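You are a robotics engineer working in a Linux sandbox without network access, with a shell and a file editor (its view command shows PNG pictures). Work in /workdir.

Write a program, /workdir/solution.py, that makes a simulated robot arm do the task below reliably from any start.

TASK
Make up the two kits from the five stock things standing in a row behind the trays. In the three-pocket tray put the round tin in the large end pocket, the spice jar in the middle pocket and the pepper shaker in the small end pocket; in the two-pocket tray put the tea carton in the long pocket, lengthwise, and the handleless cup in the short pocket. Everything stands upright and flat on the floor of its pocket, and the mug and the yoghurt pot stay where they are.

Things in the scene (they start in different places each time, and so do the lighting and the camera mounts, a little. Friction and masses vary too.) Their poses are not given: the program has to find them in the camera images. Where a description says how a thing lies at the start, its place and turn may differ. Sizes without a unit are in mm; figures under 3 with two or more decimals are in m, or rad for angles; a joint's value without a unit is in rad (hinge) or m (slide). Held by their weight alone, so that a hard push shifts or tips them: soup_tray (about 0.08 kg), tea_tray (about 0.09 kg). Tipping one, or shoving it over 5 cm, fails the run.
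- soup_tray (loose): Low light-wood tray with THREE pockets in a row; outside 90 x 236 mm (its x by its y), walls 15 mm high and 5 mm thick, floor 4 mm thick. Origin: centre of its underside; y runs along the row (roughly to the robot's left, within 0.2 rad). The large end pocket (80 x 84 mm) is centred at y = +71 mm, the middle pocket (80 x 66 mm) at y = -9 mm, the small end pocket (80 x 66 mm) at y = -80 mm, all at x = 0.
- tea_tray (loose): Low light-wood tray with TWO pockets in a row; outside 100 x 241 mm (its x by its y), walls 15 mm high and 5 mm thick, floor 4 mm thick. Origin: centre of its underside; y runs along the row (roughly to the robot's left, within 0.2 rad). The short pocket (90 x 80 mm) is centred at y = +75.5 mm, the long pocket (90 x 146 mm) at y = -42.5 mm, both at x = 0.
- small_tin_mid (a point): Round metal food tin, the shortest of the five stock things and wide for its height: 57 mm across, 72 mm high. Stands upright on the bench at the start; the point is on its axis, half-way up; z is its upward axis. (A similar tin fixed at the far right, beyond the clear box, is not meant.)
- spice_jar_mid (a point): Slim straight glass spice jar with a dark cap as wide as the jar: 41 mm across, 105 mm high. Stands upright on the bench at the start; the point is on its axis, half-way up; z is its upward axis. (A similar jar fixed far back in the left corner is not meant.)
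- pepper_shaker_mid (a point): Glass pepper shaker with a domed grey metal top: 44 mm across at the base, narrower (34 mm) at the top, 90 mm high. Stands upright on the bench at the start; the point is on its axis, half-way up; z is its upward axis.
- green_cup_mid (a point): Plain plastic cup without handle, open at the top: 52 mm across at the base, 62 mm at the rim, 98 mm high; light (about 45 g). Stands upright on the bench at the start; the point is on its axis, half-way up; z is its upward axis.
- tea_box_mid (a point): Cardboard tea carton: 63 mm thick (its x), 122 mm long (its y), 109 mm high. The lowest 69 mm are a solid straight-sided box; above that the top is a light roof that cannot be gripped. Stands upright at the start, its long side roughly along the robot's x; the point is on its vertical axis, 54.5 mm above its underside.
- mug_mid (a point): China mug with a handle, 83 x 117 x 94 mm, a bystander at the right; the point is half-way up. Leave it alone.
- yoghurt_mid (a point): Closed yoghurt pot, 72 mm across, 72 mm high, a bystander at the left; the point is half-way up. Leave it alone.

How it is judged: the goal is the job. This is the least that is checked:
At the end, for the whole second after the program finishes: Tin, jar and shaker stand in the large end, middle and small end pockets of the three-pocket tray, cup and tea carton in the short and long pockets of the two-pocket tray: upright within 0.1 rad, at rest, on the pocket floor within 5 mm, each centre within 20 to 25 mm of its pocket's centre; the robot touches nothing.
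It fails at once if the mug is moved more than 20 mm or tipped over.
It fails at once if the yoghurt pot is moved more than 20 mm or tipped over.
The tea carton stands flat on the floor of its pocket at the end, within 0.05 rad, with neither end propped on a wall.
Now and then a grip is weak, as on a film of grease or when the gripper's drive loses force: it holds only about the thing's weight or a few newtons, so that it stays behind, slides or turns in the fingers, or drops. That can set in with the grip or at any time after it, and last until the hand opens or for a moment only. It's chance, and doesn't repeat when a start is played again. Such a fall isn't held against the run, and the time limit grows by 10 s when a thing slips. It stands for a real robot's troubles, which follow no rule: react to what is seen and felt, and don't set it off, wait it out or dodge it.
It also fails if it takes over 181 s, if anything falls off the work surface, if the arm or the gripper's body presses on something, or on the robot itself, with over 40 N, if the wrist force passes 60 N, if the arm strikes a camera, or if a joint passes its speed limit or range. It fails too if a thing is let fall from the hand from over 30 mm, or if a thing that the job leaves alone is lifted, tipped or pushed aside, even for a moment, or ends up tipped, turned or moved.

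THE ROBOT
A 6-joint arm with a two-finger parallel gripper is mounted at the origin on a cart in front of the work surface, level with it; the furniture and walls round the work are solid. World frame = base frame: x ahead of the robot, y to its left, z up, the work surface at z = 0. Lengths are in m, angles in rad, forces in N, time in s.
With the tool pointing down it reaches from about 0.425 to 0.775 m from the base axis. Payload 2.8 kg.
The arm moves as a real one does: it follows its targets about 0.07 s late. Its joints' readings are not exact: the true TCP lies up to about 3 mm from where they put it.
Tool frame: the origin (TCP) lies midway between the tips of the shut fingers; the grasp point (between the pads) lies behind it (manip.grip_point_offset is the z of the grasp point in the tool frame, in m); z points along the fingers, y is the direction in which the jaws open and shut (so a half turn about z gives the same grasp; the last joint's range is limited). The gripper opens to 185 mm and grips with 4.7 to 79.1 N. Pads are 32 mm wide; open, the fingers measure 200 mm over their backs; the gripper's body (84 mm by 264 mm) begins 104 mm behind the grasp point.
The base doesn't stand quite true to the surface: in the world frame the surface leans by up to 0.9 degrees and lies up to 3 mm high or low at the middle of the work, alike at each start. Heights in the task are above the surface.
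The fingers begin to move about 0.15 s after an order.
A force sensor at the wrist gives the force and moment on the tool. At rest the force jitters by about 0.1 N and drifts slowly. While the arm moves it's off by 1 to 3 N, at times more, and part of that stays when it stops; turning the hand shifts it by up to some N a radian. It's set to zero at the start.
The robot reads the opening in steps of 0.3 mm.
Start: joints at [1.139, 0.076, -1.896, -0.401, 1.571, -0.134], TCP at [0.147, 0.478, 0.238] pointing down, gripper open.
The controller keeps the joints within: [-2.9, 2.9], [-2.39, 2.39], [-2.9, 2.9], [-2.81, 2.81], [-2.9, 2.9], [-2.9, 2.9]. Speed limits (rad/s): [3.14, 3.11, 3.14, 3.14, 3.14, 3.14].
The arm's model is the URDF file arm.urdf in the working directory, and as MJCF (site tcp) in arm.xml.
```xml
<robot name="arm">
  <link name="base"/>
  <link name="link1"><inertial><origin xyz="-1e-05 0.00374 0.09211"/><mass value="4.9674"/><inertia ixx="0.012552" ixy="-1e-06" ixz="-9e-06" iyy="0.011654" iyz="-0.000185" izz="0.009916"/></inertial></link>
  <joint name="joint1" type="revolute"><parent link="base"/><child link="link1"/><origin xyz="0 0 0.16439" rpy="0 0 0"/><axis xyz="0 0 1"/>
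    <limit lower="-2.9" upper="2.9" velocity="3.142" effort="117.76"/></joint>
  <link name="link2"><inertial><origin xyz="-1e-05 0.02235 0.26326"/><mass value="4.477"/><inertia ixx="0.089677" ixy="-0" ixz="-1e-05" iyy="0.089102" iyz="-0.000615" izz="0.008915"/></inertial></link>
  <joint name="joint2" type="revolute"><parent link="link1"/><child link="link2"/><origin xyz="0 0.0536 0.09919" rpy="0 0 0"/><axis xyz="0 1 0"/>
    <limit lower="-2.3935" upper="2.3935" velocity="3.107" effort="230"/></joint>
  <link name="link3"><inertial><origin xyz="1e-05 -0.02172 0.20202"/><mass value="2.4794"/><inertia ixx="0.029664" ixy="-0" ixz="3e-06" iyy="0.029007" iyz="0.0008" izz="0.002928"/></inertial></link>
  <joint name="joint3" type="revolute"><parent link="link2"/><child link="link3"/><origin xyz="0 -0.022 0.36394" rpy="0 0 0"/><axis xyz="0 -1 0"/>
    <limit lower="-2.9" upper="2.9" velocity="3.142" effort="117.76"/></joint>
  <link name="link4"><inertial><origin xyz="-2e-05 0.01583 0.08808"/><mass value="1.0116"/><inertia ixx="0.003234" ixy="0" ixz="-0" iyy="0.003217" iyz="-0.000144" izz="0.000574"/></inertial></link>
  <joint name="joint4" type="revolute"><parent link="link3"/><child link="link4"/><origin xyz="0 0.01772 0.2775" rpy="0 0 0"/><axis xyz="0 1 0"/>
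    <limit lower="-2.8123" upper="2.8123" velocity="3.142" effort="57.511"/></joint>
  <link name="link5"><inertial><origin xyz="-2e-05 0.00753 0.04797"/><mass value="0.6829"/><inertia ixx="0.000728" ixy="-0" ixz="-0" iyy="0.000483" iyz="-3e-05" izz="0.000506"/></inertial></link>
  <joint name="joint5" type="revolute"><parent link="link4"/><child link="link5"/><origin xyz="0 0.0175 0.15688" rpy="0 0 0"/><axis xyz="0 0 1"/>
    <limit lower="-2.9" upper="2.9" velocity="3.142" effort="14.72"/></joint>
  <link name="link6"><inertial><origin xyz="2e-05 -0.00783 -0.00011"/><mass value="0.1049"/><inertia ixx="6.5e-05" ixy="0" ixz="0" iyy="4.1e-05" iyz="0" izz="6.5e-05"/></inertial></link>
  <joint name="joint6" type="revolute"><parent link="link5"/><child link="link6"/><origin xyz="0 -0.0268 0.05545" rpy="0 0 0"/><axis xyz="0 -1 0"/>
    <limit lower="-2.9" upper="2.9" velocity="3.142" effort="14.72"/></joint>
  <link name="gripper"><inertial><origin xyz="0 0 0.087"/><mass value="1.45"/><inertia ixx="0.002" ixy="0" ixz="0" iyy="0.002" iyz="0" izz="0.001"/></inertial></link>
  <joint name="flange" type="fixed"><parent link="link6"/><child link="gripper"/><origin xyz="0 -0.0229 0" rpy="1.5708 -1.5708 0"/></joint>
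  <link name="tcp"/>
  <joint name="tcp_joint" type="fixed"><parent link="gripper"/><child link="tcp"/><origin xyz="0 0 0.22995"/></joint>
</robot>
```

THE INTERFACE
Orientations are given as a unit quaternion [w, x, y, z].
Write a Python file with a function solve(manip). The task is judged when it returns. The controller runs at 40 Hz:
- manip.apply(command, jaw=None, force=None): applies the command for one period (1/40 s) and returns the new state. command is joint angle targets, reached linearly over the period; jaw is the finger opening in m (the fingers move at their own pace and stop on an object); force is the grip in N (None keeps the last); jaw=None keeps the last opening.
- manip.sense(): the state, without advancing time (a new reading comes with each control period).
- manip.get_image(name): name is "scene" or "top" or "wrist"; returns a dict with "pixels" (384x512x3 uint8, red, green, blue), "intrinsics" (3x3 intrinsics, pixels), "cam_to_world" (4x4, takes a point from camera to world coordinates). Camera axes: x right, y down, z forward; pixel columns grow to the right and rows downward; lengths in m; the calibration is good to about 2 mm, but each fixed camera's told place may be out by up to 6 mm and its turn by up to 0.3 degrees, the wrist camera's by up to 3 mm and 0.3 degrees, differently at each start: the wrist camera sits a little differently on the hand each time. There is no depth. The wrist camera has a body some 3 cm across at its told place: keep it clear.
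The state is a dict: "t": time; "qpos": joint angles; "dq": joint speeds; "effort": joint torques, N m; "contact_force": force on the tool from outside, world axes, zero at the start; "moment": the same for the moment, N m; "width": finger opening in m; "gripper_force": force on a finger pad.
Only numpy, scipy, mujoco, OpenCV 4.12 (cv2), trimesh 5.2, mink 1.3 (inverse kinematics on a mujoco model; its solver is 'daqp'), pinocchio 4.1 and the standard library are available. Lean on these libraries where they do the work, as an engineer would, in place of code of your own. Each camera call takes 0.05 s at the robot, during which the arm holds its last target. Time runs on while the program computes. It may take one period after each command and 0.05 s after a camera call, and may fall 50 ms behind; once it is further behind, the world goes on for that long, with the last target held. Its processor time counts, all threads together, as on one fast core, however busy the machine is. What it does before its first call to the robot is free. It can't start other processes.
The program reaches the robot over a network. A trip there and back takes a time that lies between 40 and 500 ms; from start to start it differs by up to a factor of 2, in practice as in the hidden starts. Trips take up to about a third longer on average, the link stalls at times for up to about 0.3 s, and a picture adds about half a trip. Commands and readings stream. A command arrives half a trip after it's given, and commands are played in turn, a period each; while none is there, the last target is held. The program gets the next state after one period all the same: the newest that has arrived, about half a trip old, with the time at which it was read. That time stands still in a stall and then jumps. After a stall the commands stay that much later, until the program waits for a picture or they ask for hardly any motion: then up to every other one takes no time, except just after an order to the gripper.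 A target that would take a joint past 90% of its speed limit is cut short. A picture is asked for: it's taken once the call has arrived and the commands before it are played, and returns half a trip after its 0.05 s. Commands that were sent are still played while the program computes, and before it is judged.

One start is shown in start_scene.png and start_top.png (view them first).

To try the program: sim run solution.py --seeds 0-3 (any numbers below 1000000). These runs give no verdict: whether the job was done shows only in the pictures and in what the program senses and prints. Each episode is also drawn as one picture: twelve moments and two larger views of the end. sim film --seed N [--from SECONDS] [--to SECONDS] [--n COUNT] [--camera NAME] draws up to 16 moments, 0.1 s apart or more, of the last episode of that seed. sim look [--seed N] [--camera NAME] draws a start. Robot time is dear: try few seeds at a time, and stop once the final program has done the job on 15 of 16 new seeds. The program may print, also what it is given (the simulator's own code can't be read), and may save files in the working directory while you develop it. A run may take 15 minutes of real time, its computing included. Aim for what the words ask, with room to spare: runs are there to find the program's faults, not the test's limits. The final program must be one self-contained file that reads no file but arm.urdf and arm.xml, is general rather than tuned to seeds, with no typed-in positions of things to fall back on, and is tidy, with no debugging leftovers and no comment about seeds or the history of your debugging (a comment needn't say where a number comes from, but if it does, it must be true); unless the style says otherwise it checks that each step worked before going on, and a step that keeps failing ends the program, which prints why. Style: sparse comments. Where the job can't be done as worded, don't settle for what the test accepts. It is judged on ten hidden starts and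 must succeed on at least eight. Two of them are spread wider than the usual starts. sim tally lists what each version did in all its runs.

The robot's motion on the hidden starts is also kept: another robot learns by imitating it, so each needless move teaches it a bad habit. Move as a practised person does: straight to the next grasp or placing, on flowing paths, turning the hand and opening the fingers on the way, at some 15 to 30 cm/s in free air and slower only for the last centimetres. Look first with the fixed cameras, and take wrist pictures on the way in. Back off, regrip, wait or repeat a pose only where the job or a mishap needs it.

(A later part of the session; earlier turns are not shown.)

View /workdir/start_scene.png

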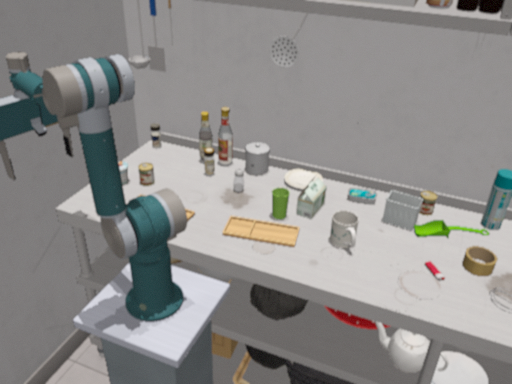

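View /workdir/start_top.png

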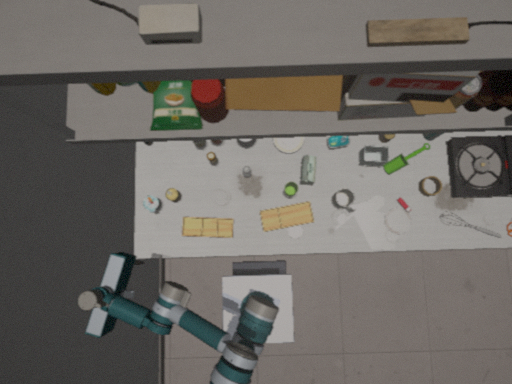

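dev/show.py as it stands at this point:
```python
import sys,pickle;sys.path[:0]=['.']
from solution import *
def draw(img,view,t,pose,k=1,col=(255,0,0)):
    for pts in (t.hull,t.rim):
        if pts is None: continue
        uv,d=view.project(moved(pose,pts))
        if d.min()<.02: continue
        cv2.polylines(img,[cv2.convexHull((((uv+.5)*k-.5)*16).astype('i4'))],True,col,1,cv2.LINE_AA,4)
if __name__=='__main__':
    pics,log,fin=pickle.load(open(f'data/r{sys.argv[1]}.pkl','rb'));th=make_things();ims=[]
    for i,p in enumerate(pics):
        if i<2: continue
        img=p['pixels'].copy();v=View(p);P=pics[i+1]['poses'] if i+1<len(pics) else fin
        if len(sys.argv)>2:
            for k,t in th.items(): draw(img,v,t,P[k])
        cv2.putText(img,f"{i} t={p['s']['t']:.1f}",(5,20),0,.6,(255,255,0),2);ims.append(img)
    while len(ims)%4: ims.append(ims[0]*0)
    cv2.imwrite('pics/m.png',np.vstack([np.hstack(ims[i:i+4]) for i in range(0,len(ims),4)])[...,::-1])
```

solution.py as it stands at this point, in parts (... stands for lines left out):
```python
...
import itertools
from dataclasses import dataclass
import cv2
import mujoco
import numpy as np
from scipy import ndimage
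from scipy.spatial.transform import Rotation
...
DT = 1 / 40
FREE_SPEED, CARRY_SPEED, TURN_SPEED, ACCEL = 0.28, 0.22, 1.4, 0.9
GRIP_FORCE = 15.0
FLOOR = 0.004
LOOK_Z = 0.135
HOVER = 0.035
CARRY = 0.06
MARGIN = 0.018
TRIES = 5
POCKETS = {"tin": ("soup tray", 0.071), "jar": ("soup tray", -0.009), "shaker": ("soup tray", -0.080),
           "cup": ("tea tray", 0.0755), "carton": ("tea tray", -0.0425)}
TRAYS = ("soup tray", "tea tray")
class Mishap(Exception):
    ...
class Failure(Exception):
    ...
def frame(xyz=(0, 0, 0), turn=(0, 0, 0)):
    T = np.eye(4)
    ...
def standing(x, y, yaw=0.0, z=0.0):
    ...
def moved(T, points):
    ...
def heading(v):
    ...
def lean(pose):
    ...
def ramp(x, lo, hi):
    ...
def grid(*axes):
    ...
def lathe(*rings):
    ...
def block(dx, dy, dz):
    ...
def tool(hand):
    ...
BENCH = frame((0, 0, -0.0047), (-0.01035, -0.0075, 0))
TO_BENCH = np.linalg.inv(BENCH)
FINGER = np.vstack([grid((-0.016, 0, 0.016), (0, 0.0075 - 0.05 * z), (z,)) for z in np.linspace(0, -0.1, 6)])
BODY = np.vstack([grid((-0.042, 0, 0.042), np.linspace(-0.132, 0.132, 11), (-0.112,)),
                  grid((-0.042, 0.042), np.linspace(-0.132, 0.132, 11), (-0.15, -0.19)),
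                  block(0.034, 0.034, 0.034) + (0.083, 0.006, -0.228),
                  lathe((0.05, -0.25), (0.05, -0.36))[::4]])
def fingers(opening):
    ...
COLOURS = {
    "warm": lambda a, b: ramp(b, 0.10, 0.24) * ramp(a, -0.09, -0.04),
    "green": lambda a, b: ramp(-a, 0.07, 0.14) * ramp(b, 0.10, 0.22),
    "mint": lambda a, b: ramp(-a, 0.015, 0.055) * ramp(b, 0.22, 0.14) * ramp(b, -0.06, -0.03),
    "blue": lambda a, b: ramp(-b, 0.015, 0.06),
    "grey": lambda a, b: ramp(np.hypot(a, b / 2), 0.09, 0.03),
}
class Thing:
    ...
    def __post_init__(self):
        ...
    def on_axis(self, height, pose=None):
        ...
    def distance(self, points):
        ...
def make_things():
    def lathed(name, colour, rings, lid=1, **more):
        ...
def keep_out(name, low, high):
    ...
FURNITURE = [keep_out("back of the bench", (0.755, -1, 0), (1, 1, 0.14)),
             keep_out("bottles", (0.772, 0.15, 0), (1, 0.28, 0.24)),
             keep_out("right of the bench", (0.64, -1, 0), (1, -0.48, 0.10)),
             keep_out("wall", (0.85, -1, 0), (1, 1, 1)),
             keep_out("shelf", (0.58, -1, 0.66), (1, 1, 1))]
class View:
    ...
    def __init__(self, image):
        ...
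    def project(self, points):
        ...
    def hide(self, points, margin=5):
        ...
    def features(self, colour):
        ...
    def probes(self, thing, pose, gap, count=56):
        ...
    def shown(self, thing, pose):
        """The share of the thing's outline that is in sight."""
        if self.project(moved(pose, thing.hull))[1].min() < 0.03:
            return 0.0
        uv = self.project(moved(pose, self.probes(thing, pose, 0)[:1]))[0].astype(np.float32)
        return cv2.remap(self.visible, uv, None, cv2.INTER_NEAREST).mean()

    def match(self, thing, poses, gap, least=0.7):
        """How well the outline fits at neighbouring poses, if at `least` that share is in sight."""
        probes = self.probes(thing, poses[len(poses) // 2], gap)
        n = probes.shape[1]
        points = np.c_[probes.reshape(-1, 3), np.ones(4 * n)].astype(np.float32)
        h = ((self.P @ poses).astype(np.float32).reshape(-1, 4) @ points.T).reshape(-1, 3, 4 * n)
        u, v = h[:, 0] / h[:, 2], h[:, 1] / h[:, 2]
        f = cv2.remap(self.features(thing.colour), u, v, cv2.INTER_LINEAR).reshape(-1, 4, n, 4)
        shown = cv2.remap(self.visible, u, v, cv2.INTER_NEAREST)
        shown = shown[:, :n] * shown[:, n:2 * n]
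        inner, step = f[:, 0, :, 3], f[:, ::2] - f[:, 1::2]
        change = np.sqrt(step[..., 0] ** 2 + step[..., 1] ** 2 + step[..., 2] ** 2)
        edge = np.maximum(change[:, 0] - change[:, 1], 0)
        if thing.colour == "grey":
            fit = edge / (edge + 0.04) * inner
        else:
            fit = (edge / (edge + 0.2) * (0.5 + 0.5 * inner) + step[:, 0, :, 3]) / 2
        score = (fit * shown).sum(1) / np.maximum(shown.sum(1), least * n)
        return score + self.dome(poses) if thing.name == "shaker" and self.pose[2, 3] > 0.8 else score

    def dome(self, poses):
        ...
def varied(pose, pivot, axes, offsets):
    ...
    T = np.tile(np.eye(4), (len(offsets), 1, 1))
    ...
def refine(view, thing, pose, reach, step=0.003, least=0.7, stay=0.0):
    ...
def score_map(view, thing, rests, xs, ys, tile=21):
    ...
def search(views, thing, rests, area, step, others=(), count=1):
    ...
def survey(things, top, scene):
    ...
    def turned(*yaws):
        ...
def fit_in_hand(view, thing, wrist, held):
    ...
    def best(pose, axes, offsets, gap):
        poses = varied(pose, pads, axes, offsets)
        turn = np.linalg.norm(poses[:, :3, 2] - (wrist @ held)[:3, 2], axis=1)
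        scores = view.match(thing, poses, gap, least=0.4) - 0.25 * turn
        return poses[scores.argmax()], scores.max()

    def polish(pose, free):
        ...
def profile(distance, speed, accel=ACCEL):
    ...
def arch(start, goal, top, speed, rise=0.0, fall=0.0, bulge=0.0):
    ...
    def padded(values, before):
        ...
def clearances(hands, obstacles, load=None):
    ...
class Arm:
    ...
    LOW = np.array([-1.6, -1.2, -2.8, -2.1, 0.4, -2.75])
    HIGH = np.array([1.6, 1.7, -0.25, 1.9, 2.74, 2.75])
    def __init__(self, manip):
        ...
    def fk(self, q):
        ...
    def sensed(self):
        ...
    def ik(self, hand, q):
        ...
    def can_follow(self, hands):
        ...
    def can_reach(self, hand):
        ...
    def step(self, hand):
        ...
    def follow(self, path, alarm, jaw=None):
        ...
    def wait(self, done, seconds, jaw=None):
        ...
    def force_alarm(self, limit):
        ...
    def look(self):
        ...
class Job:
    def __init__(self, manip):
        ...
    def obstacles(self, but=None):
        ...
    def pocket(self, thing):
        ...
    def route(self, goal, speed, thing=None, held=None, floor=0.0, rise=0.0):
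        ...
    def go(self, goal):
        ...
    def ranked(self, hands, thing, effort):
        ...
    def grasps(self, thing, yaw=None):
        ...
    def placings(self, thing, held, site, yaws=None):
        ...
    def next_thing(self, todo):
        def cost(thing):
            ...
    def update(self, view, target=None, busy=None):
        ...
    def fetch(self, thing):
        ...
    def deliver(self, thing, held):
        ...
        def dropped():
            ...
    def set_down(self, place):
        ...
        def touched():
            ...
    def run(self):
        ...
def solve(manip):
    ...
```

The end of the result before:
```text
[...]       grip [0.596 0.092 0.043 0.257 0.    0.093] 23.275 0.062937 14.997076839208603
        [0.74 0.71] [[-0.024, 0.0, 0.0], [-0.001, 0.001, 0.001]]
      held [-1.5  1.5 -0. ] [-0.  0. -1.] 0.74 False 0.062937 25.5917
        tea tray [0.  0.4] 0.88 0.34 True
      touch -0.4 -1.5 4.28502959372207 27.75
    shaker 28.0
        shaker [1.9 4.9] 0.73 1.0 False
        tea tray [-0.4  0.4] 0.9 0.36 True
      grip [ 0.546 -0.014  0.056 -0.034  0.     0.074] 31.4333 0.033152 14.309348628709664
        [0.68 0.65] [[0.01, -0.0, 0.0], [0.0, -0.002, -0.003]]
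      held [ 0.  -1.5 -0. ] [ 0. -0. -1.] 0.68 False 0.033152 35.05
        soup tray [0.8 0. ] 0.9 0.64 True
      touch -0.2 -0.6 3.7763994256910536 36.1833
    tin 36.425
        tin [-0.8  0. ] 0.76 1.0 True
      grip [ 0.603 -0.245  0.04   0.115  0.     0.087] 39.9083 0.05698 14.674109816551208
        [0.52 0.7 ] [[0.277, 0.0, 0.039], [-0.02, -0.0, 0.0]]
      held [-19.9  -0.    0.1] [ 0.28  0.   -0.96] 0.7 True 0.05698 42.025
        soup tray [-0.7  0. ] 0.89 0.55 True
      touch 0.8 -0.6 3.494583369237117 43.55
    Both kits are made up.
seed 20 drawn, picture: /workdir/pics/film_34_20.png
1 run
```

```bash
cd /workdir; python dev/show.py 2; cp pics/m.png pics/a.png; python dev/show.py 20; python - <<'E'
import pickle,numpy as np
from solution import *
np.set_printoptions(precision=4,suppress=True,linewidth=150)
pics,log,fin=pickle.load(open('data/r0.pkl','rb'))
class M:
    def sense(s): return pics[0]['s']
A=Arm(M())
for q,j,s in log[pics[3]['k']:][:110:2]: print(round(s['t'],2),(TO_BENCH@A.fk(q))[:3,3],(TO_BENCH@A.fk(s['qpos']))[:3,3],s['contact_force'].round(1),round(j,3),round(s['width'],4),round(s['gripper_force'],1))
E
```

View /workdir/pics/a.png

View /workdir/pics/m.png

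```text
8.37 [ 0.3637 -0.1188  0.105 ] [ 0.365  -0.1183  0.1063] [ 1.5 -1.9 -0.2] 0.0 0.0591 15.0
8.42 [ 0.3642 -0.1193  0.1046] [ 0.3652 -0.1185  0.1064] [ 1.5 -1.6 -0.1] 0.0 0.0591 15.0
8.47 [ 0.3652 -0.12    0.103 ] [ 0.3652 -0.1187  0.1065] [ 1.5 -1.7 -0.2] 0.0 0.0591 15.0
8.52 [ 0.3661 -0.1207  0.0999] [ 0.365  -0.1188  0.1064] [ 1.5 -1.3 -0.4] 0.0 0.0591 15.0
8.57 [ 0.3663 -0.1209  0.096 ] [ 0.365  -0.119   0.1064] [ 1.5 -1.4 -0.5] 0.0 0.0591 15.0
8.62 [ 0.3663 -0.1209  0.092 ] [ 0.3658 -0.1198  0.106 ] [ 1.7 -2.3 -0. ] 0.0 0.0591 15.0
8.67 [ 0.3663 -0.1209  0.088 ] [ 0.3671 -0.1208  0.1047] [ 1.7 -2.1 -0. ] 0.0 0.0591 15.0
8.72 [ 0.3663 -0.1209  0.084 ] [ 0.3682 -0.1217  0.102 ] [ 2.3 -2.1  1.6] 0.0 0.0591 15.0
8.77 [ 0.3663 -0.1209  0.08  ] [ 0.3683 -0.1219  0.0978] [ 3.4 -1.8 -0.3] 0.0 0.0591 15.0
8.82 [ 0.3663 -0.1209  0.0764] [ 0.3677 -0.1216  0.093 ] [ 1.8 -1.2 -1.5] 0.0 0.0591 15.0
8.87 [ 0.3663 -0.1209  0.0739] [ 0.3673 -0.1214  0.0884] [ 1.1 -1.5 -1.4] 0.0 0.0591 15.0
8.93 [ 0.3663 -0.1209  0.0727] [ 0.3671 -0.1213  0.0835] [ 1.1 -1.8  0.2] 0.0 0.0591 15.0
8.97 [ 0.3663 -0.1209  0.0721] [ 0.367  -0.1213  0.0801] [ 1.2 -2.8  0.5] 0.0 0.0591 15.0
9.02 [ 0.3663 -0.1209  0.0715] [ 0.3666 -0.1211  0.0763] [ 1.5 -1.8 -0.4] 0.0 0.0591 15.0
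9.07 [ 0.3663 -0.1209  0.0709] [ 0.366  -0.1208  0.0733] [ 1.  -2.  -1.2] 0.0 0.0591 15.0
9.12 [ 0.3663 -0.1209  0.0703] [ 0.3657 -0.1207  0.0718] [ 1.2 -1.8 -1.1] 0.0 0.0591 15.0
9.18 [ 0.3663 -0.1209  0.0698] [ 0.3662 -0.1209  0.0716] [ 1.7 -1.6 -0.5] 0.0 0.0591 15.0
9.22 [ 0.3663 -0.1209  0.0695] [ 0.3667 -0.1211  0.0717] [ 1.6 -2.1 -0.4] 0.0 0.0591 15.0
9.27 [ 0.3663 -0.1209  0.0694] [ 0.367  -0.1213  0.0716] [ 1.9 -1.8  0.1] 0.0 0.0591 15.0
9.32 [ 0.3663 -0.1209  0.0694] [ 0.3671 -0.1212  0.0711] [ 1.8 -1.6 -0.2] 0.0 0.0591 15.0
9.37 [ 0.3663 -0.1209  0.0694] [ 0.3669 -0.1211  0.0705] [ 1.9 -1.5 -0.4] 0.0 0.0591 15.0
9.42 [ 0.3663 -0.1209  0.0694] [ 0.3666 -0.121   0.0699] [ 1.7 -1.6 -0.4] 0.0 0.0591 15.0
9.45 [ 0.3663 -0.1209  0.0694] [ 0.3665 -0.1209  0.0697] [ 1.7 -1.5 -0.5] 0.0 0.0591 15.0
9.45 [ 0.3663 -0.1209  0.0694] [ 0.3665 -0.1209  0.0697] [ 1.7 -1.5 -0.5] 0.0 0.0591 15.0
9.57 [ 0.3663 -0.1209  0.0694] [ 0.3665 -0.1209  0.0696] [ 1.8 -1.7 -0.4] 0.0 0.0591 15.0
9.62 [ 0.3663 -0.1209  0.0694] [ 0.3665 -0.1209  0.0696] [ 1.7 -1.7 -0.4] 0.0 0.0591 15.0
9.68 [ 0.3663 -0.1209  0.0694] [ 0.3665 -0.1209  0.0696] [ 1.7 -1.7 -0.4] 0.0 0.0591 15.0
9.72 [ 0.3663 -0.1209  0.0694] [ 0.3665 -0.1209  0.0696] [ 1.7 -1.6 -0.5] 0.0 0.0591 15.0
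9.77 [ 0.3663 -0.1209  0.0694] [ 0.3665 -0.1209  0.0696] [ 1.6 -1.6 -0.4] 0.0 0.0591 15.0
9.81 [ 0.3663 -0.1209  0.0694] [ 0.3665 -0.1209  0.0696] [ 1.7 -1.7 -0.4] 0.0 0.0591 15.0
9.88 [ 0.3663 -0.1209  0.0694] [ 0.3665 -0.1209  0.0696] [ 1.7 -1.6 -0.5] 0.0 0.0591 15.0
9.92 [ 0.3663 -0.1209  0.0694] [ 0.3665 -0.1209  0.0696] [ 1.7 -1.6 -0.4] 0.0 0.0591 15.0
9.97 [ 0.3663 -0.1209  0.0694] [ 0.3665 -0.1209  0.0696] [ 1.6 -1.7 -0.6] 0.0 0.0591 15.0
10.02 [ 0.3663 -0.1209  0.0694] [ 0.3665 -0.1209  0.0696] [ 1.6 -1.7 -0.4] 0.0 0.0591 15.0
10.07 [ 0.3663 -0.1209  0.0694] [ 0.3665 -0.1209  0.0696] [ 1.7 -1.7 -0.3] 0.0 0.0591 15.0
10.12 [ 0.3663 -0.1209  0.0693] [ 0.3664 -0.1209  0.0695] [ 2.  -1.7 -0.5] 0.0 0.0591 15.0
10.17 [ 0.3663 -0.1209  0.0691] [ 0.3664 -0.1209  0.0694] [ 1.7 -1.4 -0.4] 0.0 0.0591 15.0
10.22 [ 0.3663 -0.1209  0.0689] [ 0.3663 -0.121   0.0694] [ 1.7 -1.6 -0.4] 0.0 0.0591 15.0
10.27 [ 0.3663 -0.1209  0.0687] [ 0.3663 -0.121   0.0694] [ 1.6 -1.6 -0.2] 0.0 0.0591 15.0
10.32 [ 0.3663 -0.1209  0.0685] [ 0.3665 -0.1211  0.0693] [ 2.1 -1.7  0.2] 0.0 0.0591 15.0
10.37 [ 0.3663 -0.1209  0.0683] [ 0.3666 -0.1211  0.0693] [ 1.5 -0.9  3.4] 0.0 0.0591 15.0
10.42 [ 0.3663 -0.1209  0.0682] [ 0.3668 -0.1211  0.0692] [ 1.3 -0.   5.9] 0.078 0.0591 14.9
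10.47 [ 0.3663 -0.1209  0.0682] [ 0.367  -0.1212  0.0692] [1.1 0.5 7.9] 0.078 0.0591 14.9
10.53 [ 0.3663 -0.1209  0.0682] [ 0.3672 -0.1213  0.0692] [0.6 0.5 9.7] 0.078 0.0591 14.9
10.57 [ 0.3663 -0.1209  0.0682] [ 0.3674 -0.1214  0.0692] [ 0.3  0.7 11. ] 0.078 0.0591 14.9
10.62 [ 0.3663 -0.1209  0.0682] [ 0.3675 -0.1214  0.0692] [ 0.3  0.8 11.4] 0.078 0.0591 14.9
10.67 [ 0.3663 -0.1209  0.0683] [ 0.3675 -0.1214  0.0692] [ 0.3  0.9 11.2] 0.078 0.0591 14.9
10.72 [ 0.3663 -0.1209  0.0693] [ 0.3671 -0.1213  0.0688] [ 1.9 -2.1  0.3] 0.078 0.0642 0.0
10.77 [ 0.3663 -0.1209  0.0721] [ 0.3668 -0.1211  0.0686] [ 1.3 -1.6  0.2] 0.078 0.0707 0.0
10.82 [ 0.3663 -0.1209  0.0771] [ 0.3667 -0.121   0.0685] [ 1.3 -1.4 -0.3] 0.078 0.0754 0.0
10.88 [ 0.3663 -0.1209  0.0843] [ 0.3663 -0.1209  0.0682] [ 2.5 -2.5  0.9] 0.078 0.0772 0.0
10.92 [ 0.3667 -0.1207  0.0937] [ 0.3645 -0.1199  0.0675] [ 3.3 -2.5 -0.9] 0.078 0.0777 0.0
10.97 [ 0.3683 -0.1202  0.1043] [ 0.3616 -0.1183  0.0681] [ 1.7 -1.  -2.6] 0.078 0.0777 0.0
11.02 [ 0.3719 -0.119   0.1144] [ 0.3601 -0.1176  0.0719] [ 1.8 -1.9 -1.8] 0.078 0.078 0.0
11.07 [ 0.3774 -0.117   0.1228] [ 0.3598 -0.1175  0.0789] [ 2.1 -1.4 -2.7] 0.079 0.078 0.0
```

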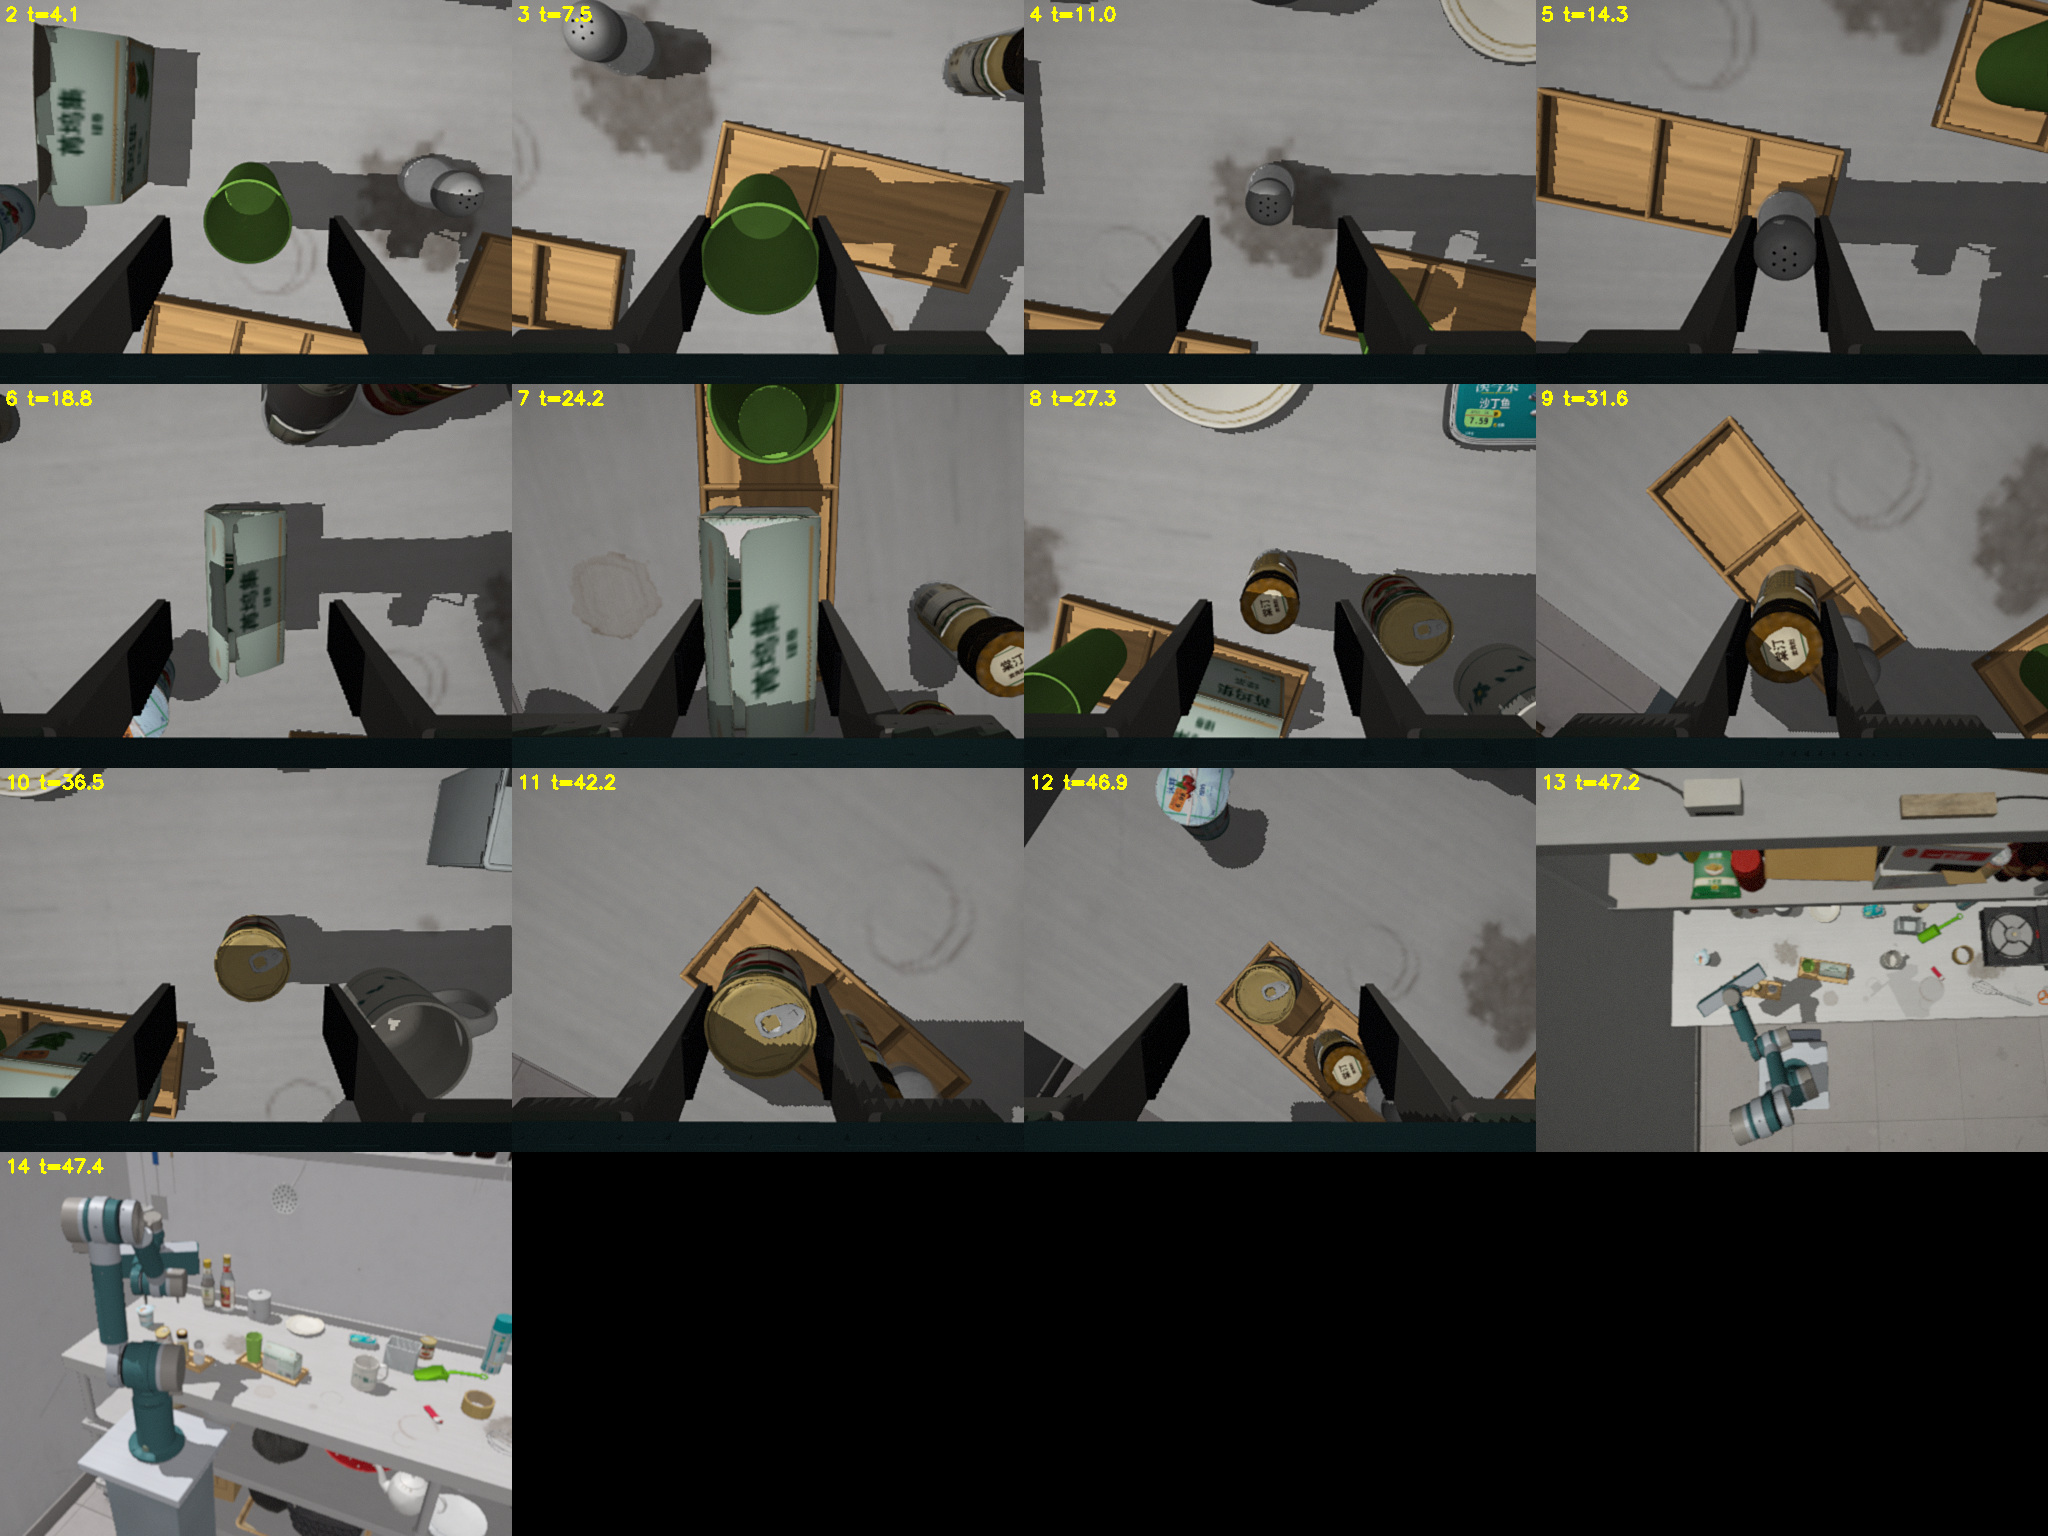

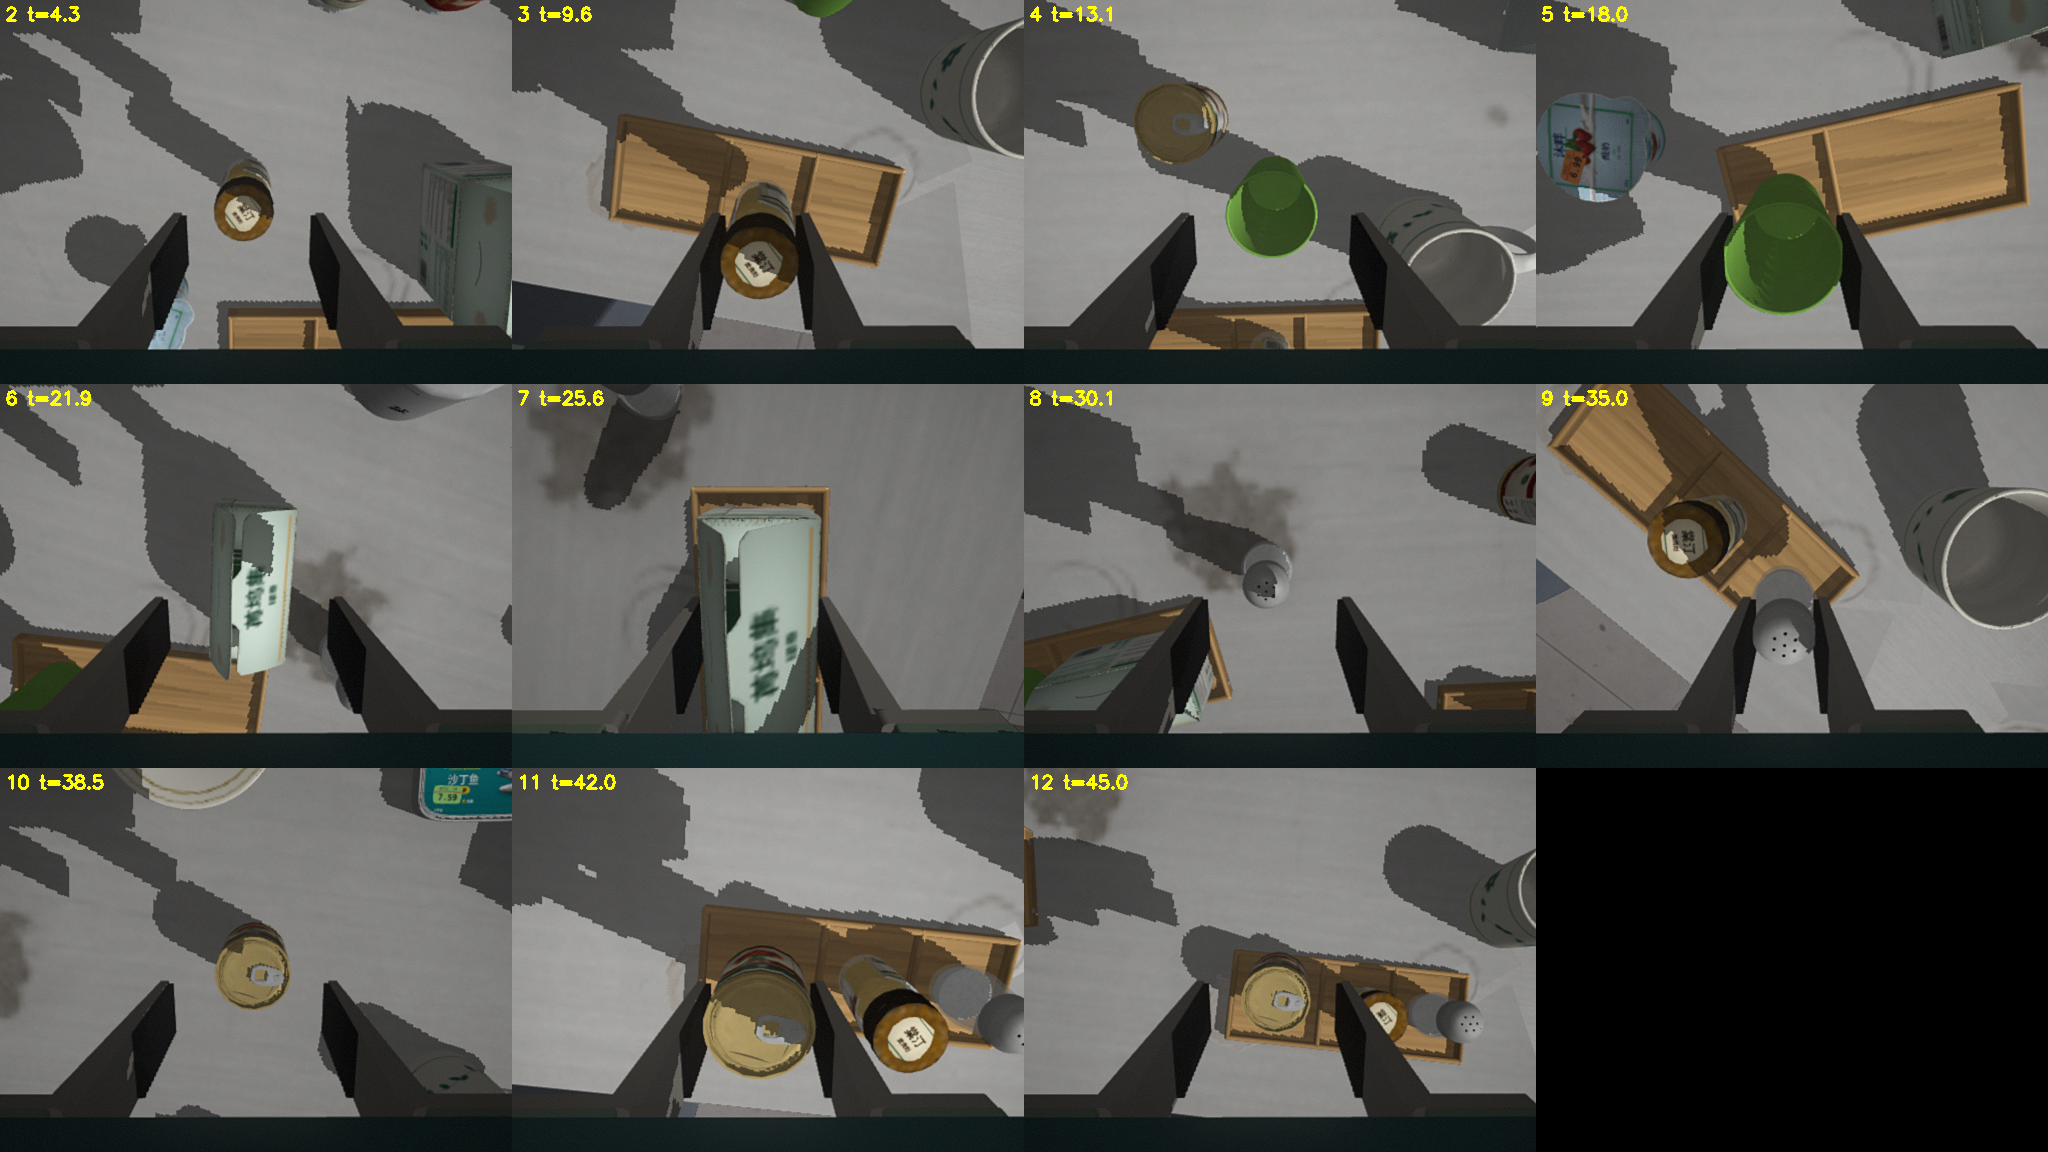

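```bash
cd /workdir; export OMP_NUM_THREADS=1; cat > dev/track.py <<'E'
import sys,pickle;sys.path[:0]=['.']
from solution import *
np.set_printoptions(precision=3,suppress=True,linewidth=150)
pics,log,fin=pickle.load(open(f'data/r{sys.argv[1]}.pkl','rb'))
class M:
    def sense(s): return pics[0]['s']
A=Arm(M())
Q=np.array([l[0] for l in log]);S=np.array([l[2]['qpos'] for l in log]);t=np.array([l[2]['t'] for l in log])
k=np.arange(len(Q))
ks=[p['k'] for p in pics[1:]]
for a,b in zip(ks[:-1],ks[1:]):
    if b-a<30: continue
    o=[]
    for j in (0,1,2,3,5):
        e=[np.sqrt(np.mean((np.interp(k[a:b]-d,k,Q[:,j])-S[a:b,j])**2)) for d in np.arange(0,20,.1)];o.append((round(np.argmin(e)*.1*25),round(float(min(e))*1e3,1)))
    print(o)
C=np.array([(TO_BENCH@A.fk(q))[:3,3] for q in Q]);X=np.array([(TO_BENCH@A.fk(q))[:3,3] for q in S])
img=np.full((900,1800,3),255,'u1');a,b=0,min(len(Q),900)
dev=np.zeros((len(Q),3))
for i in range(len(Q)):
    kk=np.arange(max(0,i-25),i+.01,.05);c=np.stack([np.interp(kk,k,C[:,m]) for m in range(3)],1);d=X[i]-c;dev[i]=d[np.linalg.norm(d,axis=1).argmin()]
def pl(y,y0,sc,col): cv2.polylines(img,[np.c_[(k[a:b]-a)*2,y0-y[a:b]*sc].astype('i4')],False,col);cv2.line(img,(0,y0),(1800,y0),(200,200,200))
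pl(C[:,2],300,1200,(255,0,0));pl(X[:,2],300,1200,(0,0,0));pl(np.linalg.norm(np.gradient(C,axis=0),axis=1)*40,480,500,(0,0,0))
for m,col in enumerate([(0,0,255),(0,160,0),(255,0,0)]): pl(dev[:,m],680,20000,col)
for y in(-.005,.005): cv2.line(img,(0,int(680+y*2e4)),(1800,int(680+y*2e4)),(220,220,220))
cv2.imwrite('pics/a.png',img)
E
python dev/track.py 20
```

View /workdir/pics/a.png

```text
[(355, 25.8), (400, 2.8), (400, 3.0), (408, 1.2), (392, 3.5)]
[(253, 2.7), (240, 4.3), (245, 3.8), (240, 4.9), (240, 1.9)]
[(258, 0.8), (243, 5.3), (248, 3.6), (235, 7.2), (243, 1.4)]
[(270, 2.4), (265, 4.9), (265, 7.4), (258, 4.9), (268, 4.6)]
[(250, 1.0), (245, 5.0), (255, 3.1), (238, 6.9), (238, 2.1)]
[(272, 3.5), (238, 3.1), (240, 5.1), (243, 3.0), (235, 5.8)]
[(240, 1.2), (243, 4.9), (262, 2.9), (235, 6.9), (238, 2.8)]
[(253, 4.6), (265, 16.6), (315, 8.3), (280, 23.3), (240, 11.3)]
[(240, 1.4), (243, 4.9), (253, 3.5), (235, 7.1), (238, 3.0)]
[(233, 2.7), (235, 3.2), (240, 5.3), (240, 3.3), (212, 5.4)]
[(348, 1.8), (272, 23.7), (322, 11.0), (290, 43.3), (340, 1.6)]
```

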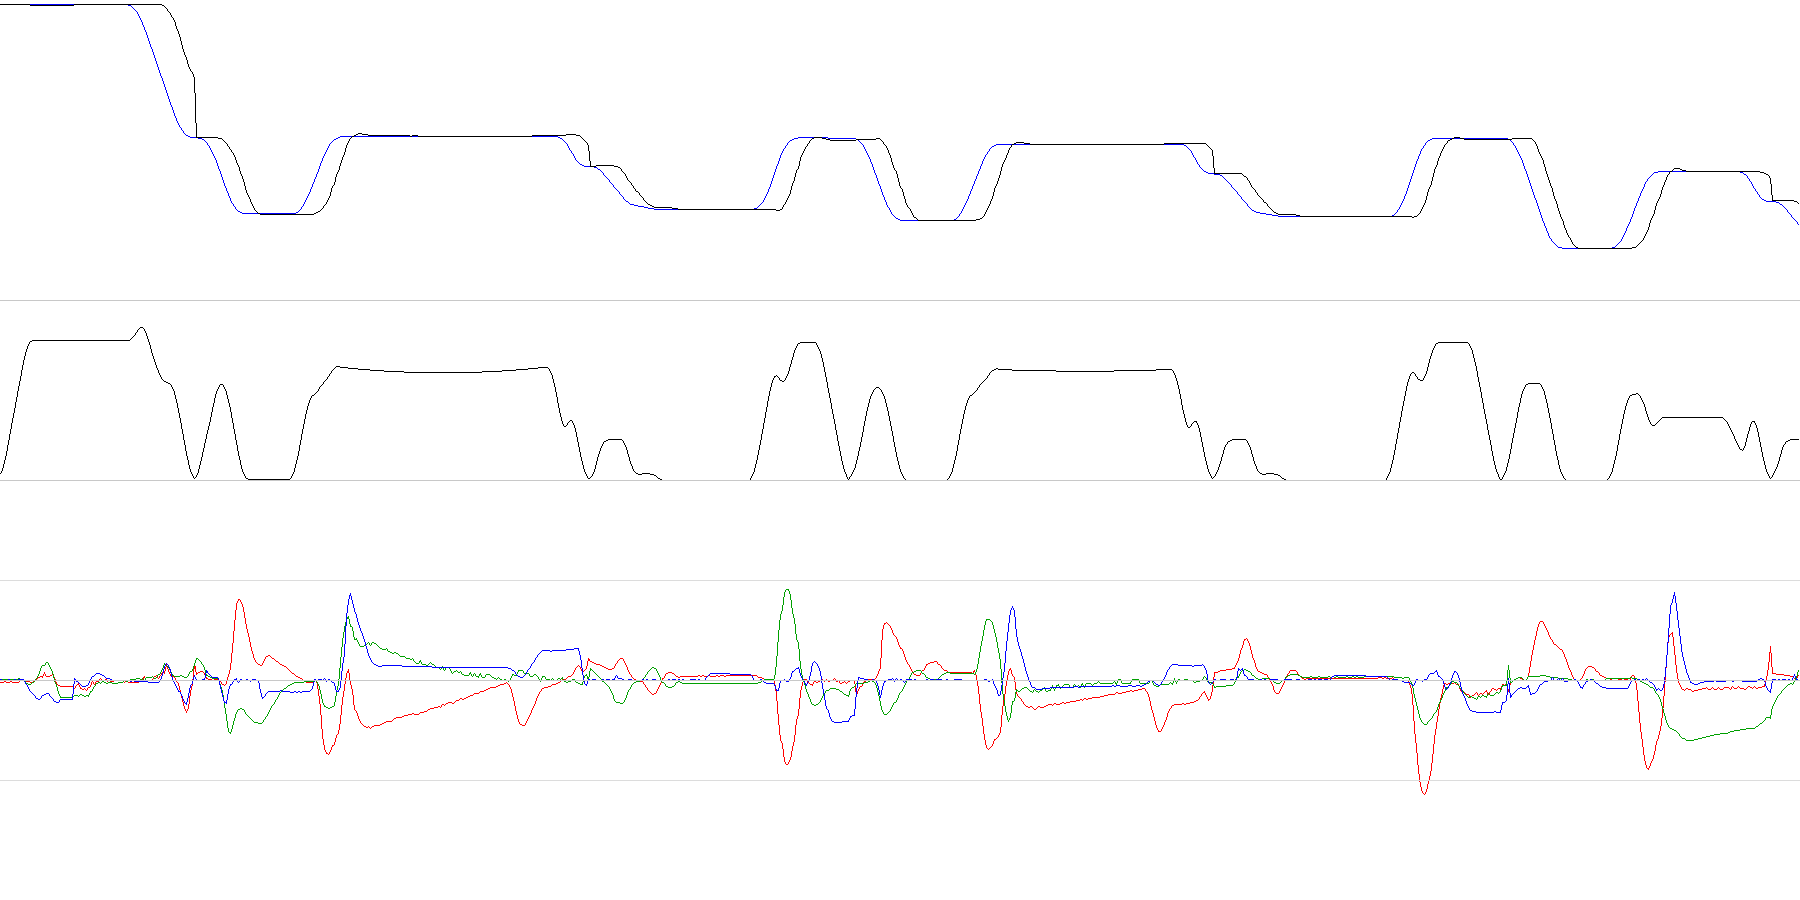

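```bash
cd /workdir; export OMP_NUM_THREADS=1; python - <<'E'
s=open('solution.py').read()
s=s.replace('''    def match(self, thing, poses, gap, least=0.7):''','''    def match(self, thing, poses, gap, least=0.7, plain=False):''')
s=s.replace('''        if thing.colour == "grey":
            fit = edge''','''        if plain and thing.colour == "warm":
            fit = edge / (edge + 0.08)
        elif thing.colour == "grey":
            fit = edge''')
s=s.replace("gap, least=0.4) -","gap, least=0.4, plain=True) -")
open('solution.py','w').write(s)
E
cat > dev/t3.py <<'E'
import sys,pickle,io,contextlib;sys.path[:0]=['.','dev']
from solution import *
from show import draw
ims=[]
for seed in sys.argv[1:]:
  pics,log,fin=pickle.load(open(f'data/r{seed}.pkl','rb'))
  class M:
    def sense(s): return s.p['s']
    def get_image(s,n): return s.p
  m=M();m.p=pics[0];A=Arm(m);th=make_things()
  for i,p in enumerate(pics):
    if p['name']=='wrist' and p['s']['gripper_force']>5:
        m.p=p;v,w=A.look();wd=p['s']['width']
        t=th[min(dict(cup=.0593,carton=.063,tin=.057,jar=.0404,shaker=.0335).items(),key=lambda k:abs(k[1]-wd))[0]]
        k=max(j for j in range(p['k']) if log[j][2]['gripper_force']<5)+3
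        held=np.linalg.solve(TO_BENCH@A.fk(log[k][2]['qpos']),p['poses'][t.name])
        o=[]
        for dz,rot in ((0,0),(-.006,0),(-.015,0),(0,.1),(0,-.1),(0,.3),(0,-.3)):
            h=frame((0,0,dz))@varied(held,frame((0,0,-.015)),[4],[[rot]])[0]
            b=io.StringIO()
            with contextlib.redirect_stdout(b): r,sc,sl=fit_in_hand(v,t,w,h)
            d=r-held;o.append(f"{'S' if sl else '-'}{d[0,3]*1e3:3.0f},{d[2,3]*1e3:3.0f},{d[0,2]:5.2f} {b.getvalue().split(']')[0].strip()}]")
            if dz==0==rot:
                img=p['pixels'].copy();draw(img,v,t,w@r);ims.append(cv2.resize(img[90:350,150:350],None,fx=1.6,fy=1.6))
        print(f'{seed} {t.name:6}',' | '.join(o))
while len(ims)%6: ims.append(ims[0]*0)
cv2.imwrite('pics/m.png',np.vstack([np.hstack(ims[i:i+6]) for i in range(0,len(ims),6)])[...,::-1])
E
python dev/t3.py 0 2 20
```

View /workdir/pics/m.png

```text
0 cup    - -2, -0,-0.00 [0.72 0.79] | S -3,  1, 0.01 [0.55 0.77] | S -1, -5, 0.04 [0.38 0.7] | S -3, -0, 0.02 [0.49 0.75] | S -3,  1, 0.01 [0.57 0.73] | S -3,  4,-0.01 [0.34 0.7] | --27, -3, 0.30 [0.59 0.68]
2 cup    S -3,  2, 0.01 [0.66 0.81] | S -3,  2, 0.01 [0.5  0.81] | S -3, -3, 0.04 [0.46 0.7] | S -2, -1, 0.03 [0.49 0.67] | S -3,  1, 0.02 [0.58 0.78] | S -4,  3, 0.00 [0.35 0.72] | S -3,  2, 0.01 [0.55 0.74]
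2 shaker S -6,  4, 0.04 [0.59 0.89] | S -6,  2, 0.04 [0.5  0.93] | S -7,  6, 0.03 [0.4  0.92] | S -8, 13,-0.01 [0.53 0.88] | - -8, -0, 0.10 [0.82 0.88] | S -6,  1, 0.06 [0.47 0.85] | S-24,-10, 0.36 [0.71 0.92]
2 carton S -1,  1, 0.02 [0.62 0.74] | - -1, -6,-0.00 [0.55 0.63] | -  1,-15,-0.00 [0.56 0.51] | S -1,  3,-0.05 [0.5  0.67] | - -2, -0, 0.10 [0.71 0.75] | S -5, -4, 0.15 [0.19 0.55] | S -1,  1, 0.07 [0.38 0.69]
2 jar    - -2,  0,-0.00 [0.82 0.88] | S -4,  6,-0.00 [0.57 0.9] | S -5,  7, 0.00 [0.56 0.9] | S -5,  9,-0.01 [0.61 0.88] | S -0,-17, 0.09 [0.64 0.88] | S -5,  6,-0.00 [0.47 0.82] | --29, -4, 0.30 [0.87 0.93]
2 tin    - -1, -0, 0.00 [0.87 0.89] | S -2,  1, 0.01 [0.62 0.88] | -  0,-15, 0.00 [0.6  0.61] | S -2,  1, 0.02 [0.53 0.86] | - -6, -0, 0.10 [0.83 0.84] | S -2,  0, 0.01 [0.48 0.81] | --19, -2, 0.30 [0.79 0.87]
20 jar    - -1, -0, 0.00 [0.83 0.88] | S -7,  9, 0.02 [0.63 0.86] | S -2,  2, 0.00 [0.6  0.87] | S -2,  4,-0.01 [0.62 0.86] | S -6,  5, 0.03 [0.68 0.86] | - 29, -4,-0.30 [0.53 0.54] | --29, -4, 0.30 [0.79 0.78]
20 cup    - -1,  0,-0.00 [0.68 0.76] | S -3,  3,-0.00 [0.48 0.8] | S -2,  1, 0.01 [0.42 0.8] | S -3,  4,-0.01 [0.45 0.78] | S -1, -8, 0.07 [0.55 0.71] | S -2, -1, 0.02 [0.34 0.69] | S -2, -4, 0.03 [0.56 0.7]
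20 carton - -1, -0,-0.00 [0.75 0.68] | S -1,  1,-0.01 [0.59 0.8] | S -1,  2, 0.01 [0.56 0.81] | S -1,  1,-0.05 [0.52 0.68] | - -2, -0, 0.10 [0.71 0.78] | S -1,  2,-0.06 [0.45 0.64] | S -3, 20, 0.01 [0.33 0.75]
20 shaker -  0,  0,-0.00 [0.68 0.65] | -  2, -6,-0.00 [0.6  0.65] | S  0, -3, 0.01 [0.47 0.64] | S -1,  3,-0.01 [0.43 0.68] | S -0, -1, 0.01 [0.48 0.65] | S  1, -7, 0.01 [0.3  0.55] | S-11, 25, 0.31 [0.49 0.65]
20 tin    - -1, -0, 0.00 [0.81 0.85] | S -1, -4, 0.04 [0.68 0.85] | S -1, -3, 0.04 [0.61 0.85] | S -0, -7, 0.07 [0.57 0.85] | S-11, -2, 0.18 [0.74 0.88] | S -4,  1, 0.04 [0.47 0.77] | --19, -2, 0.30 [0.9  0.89]
```

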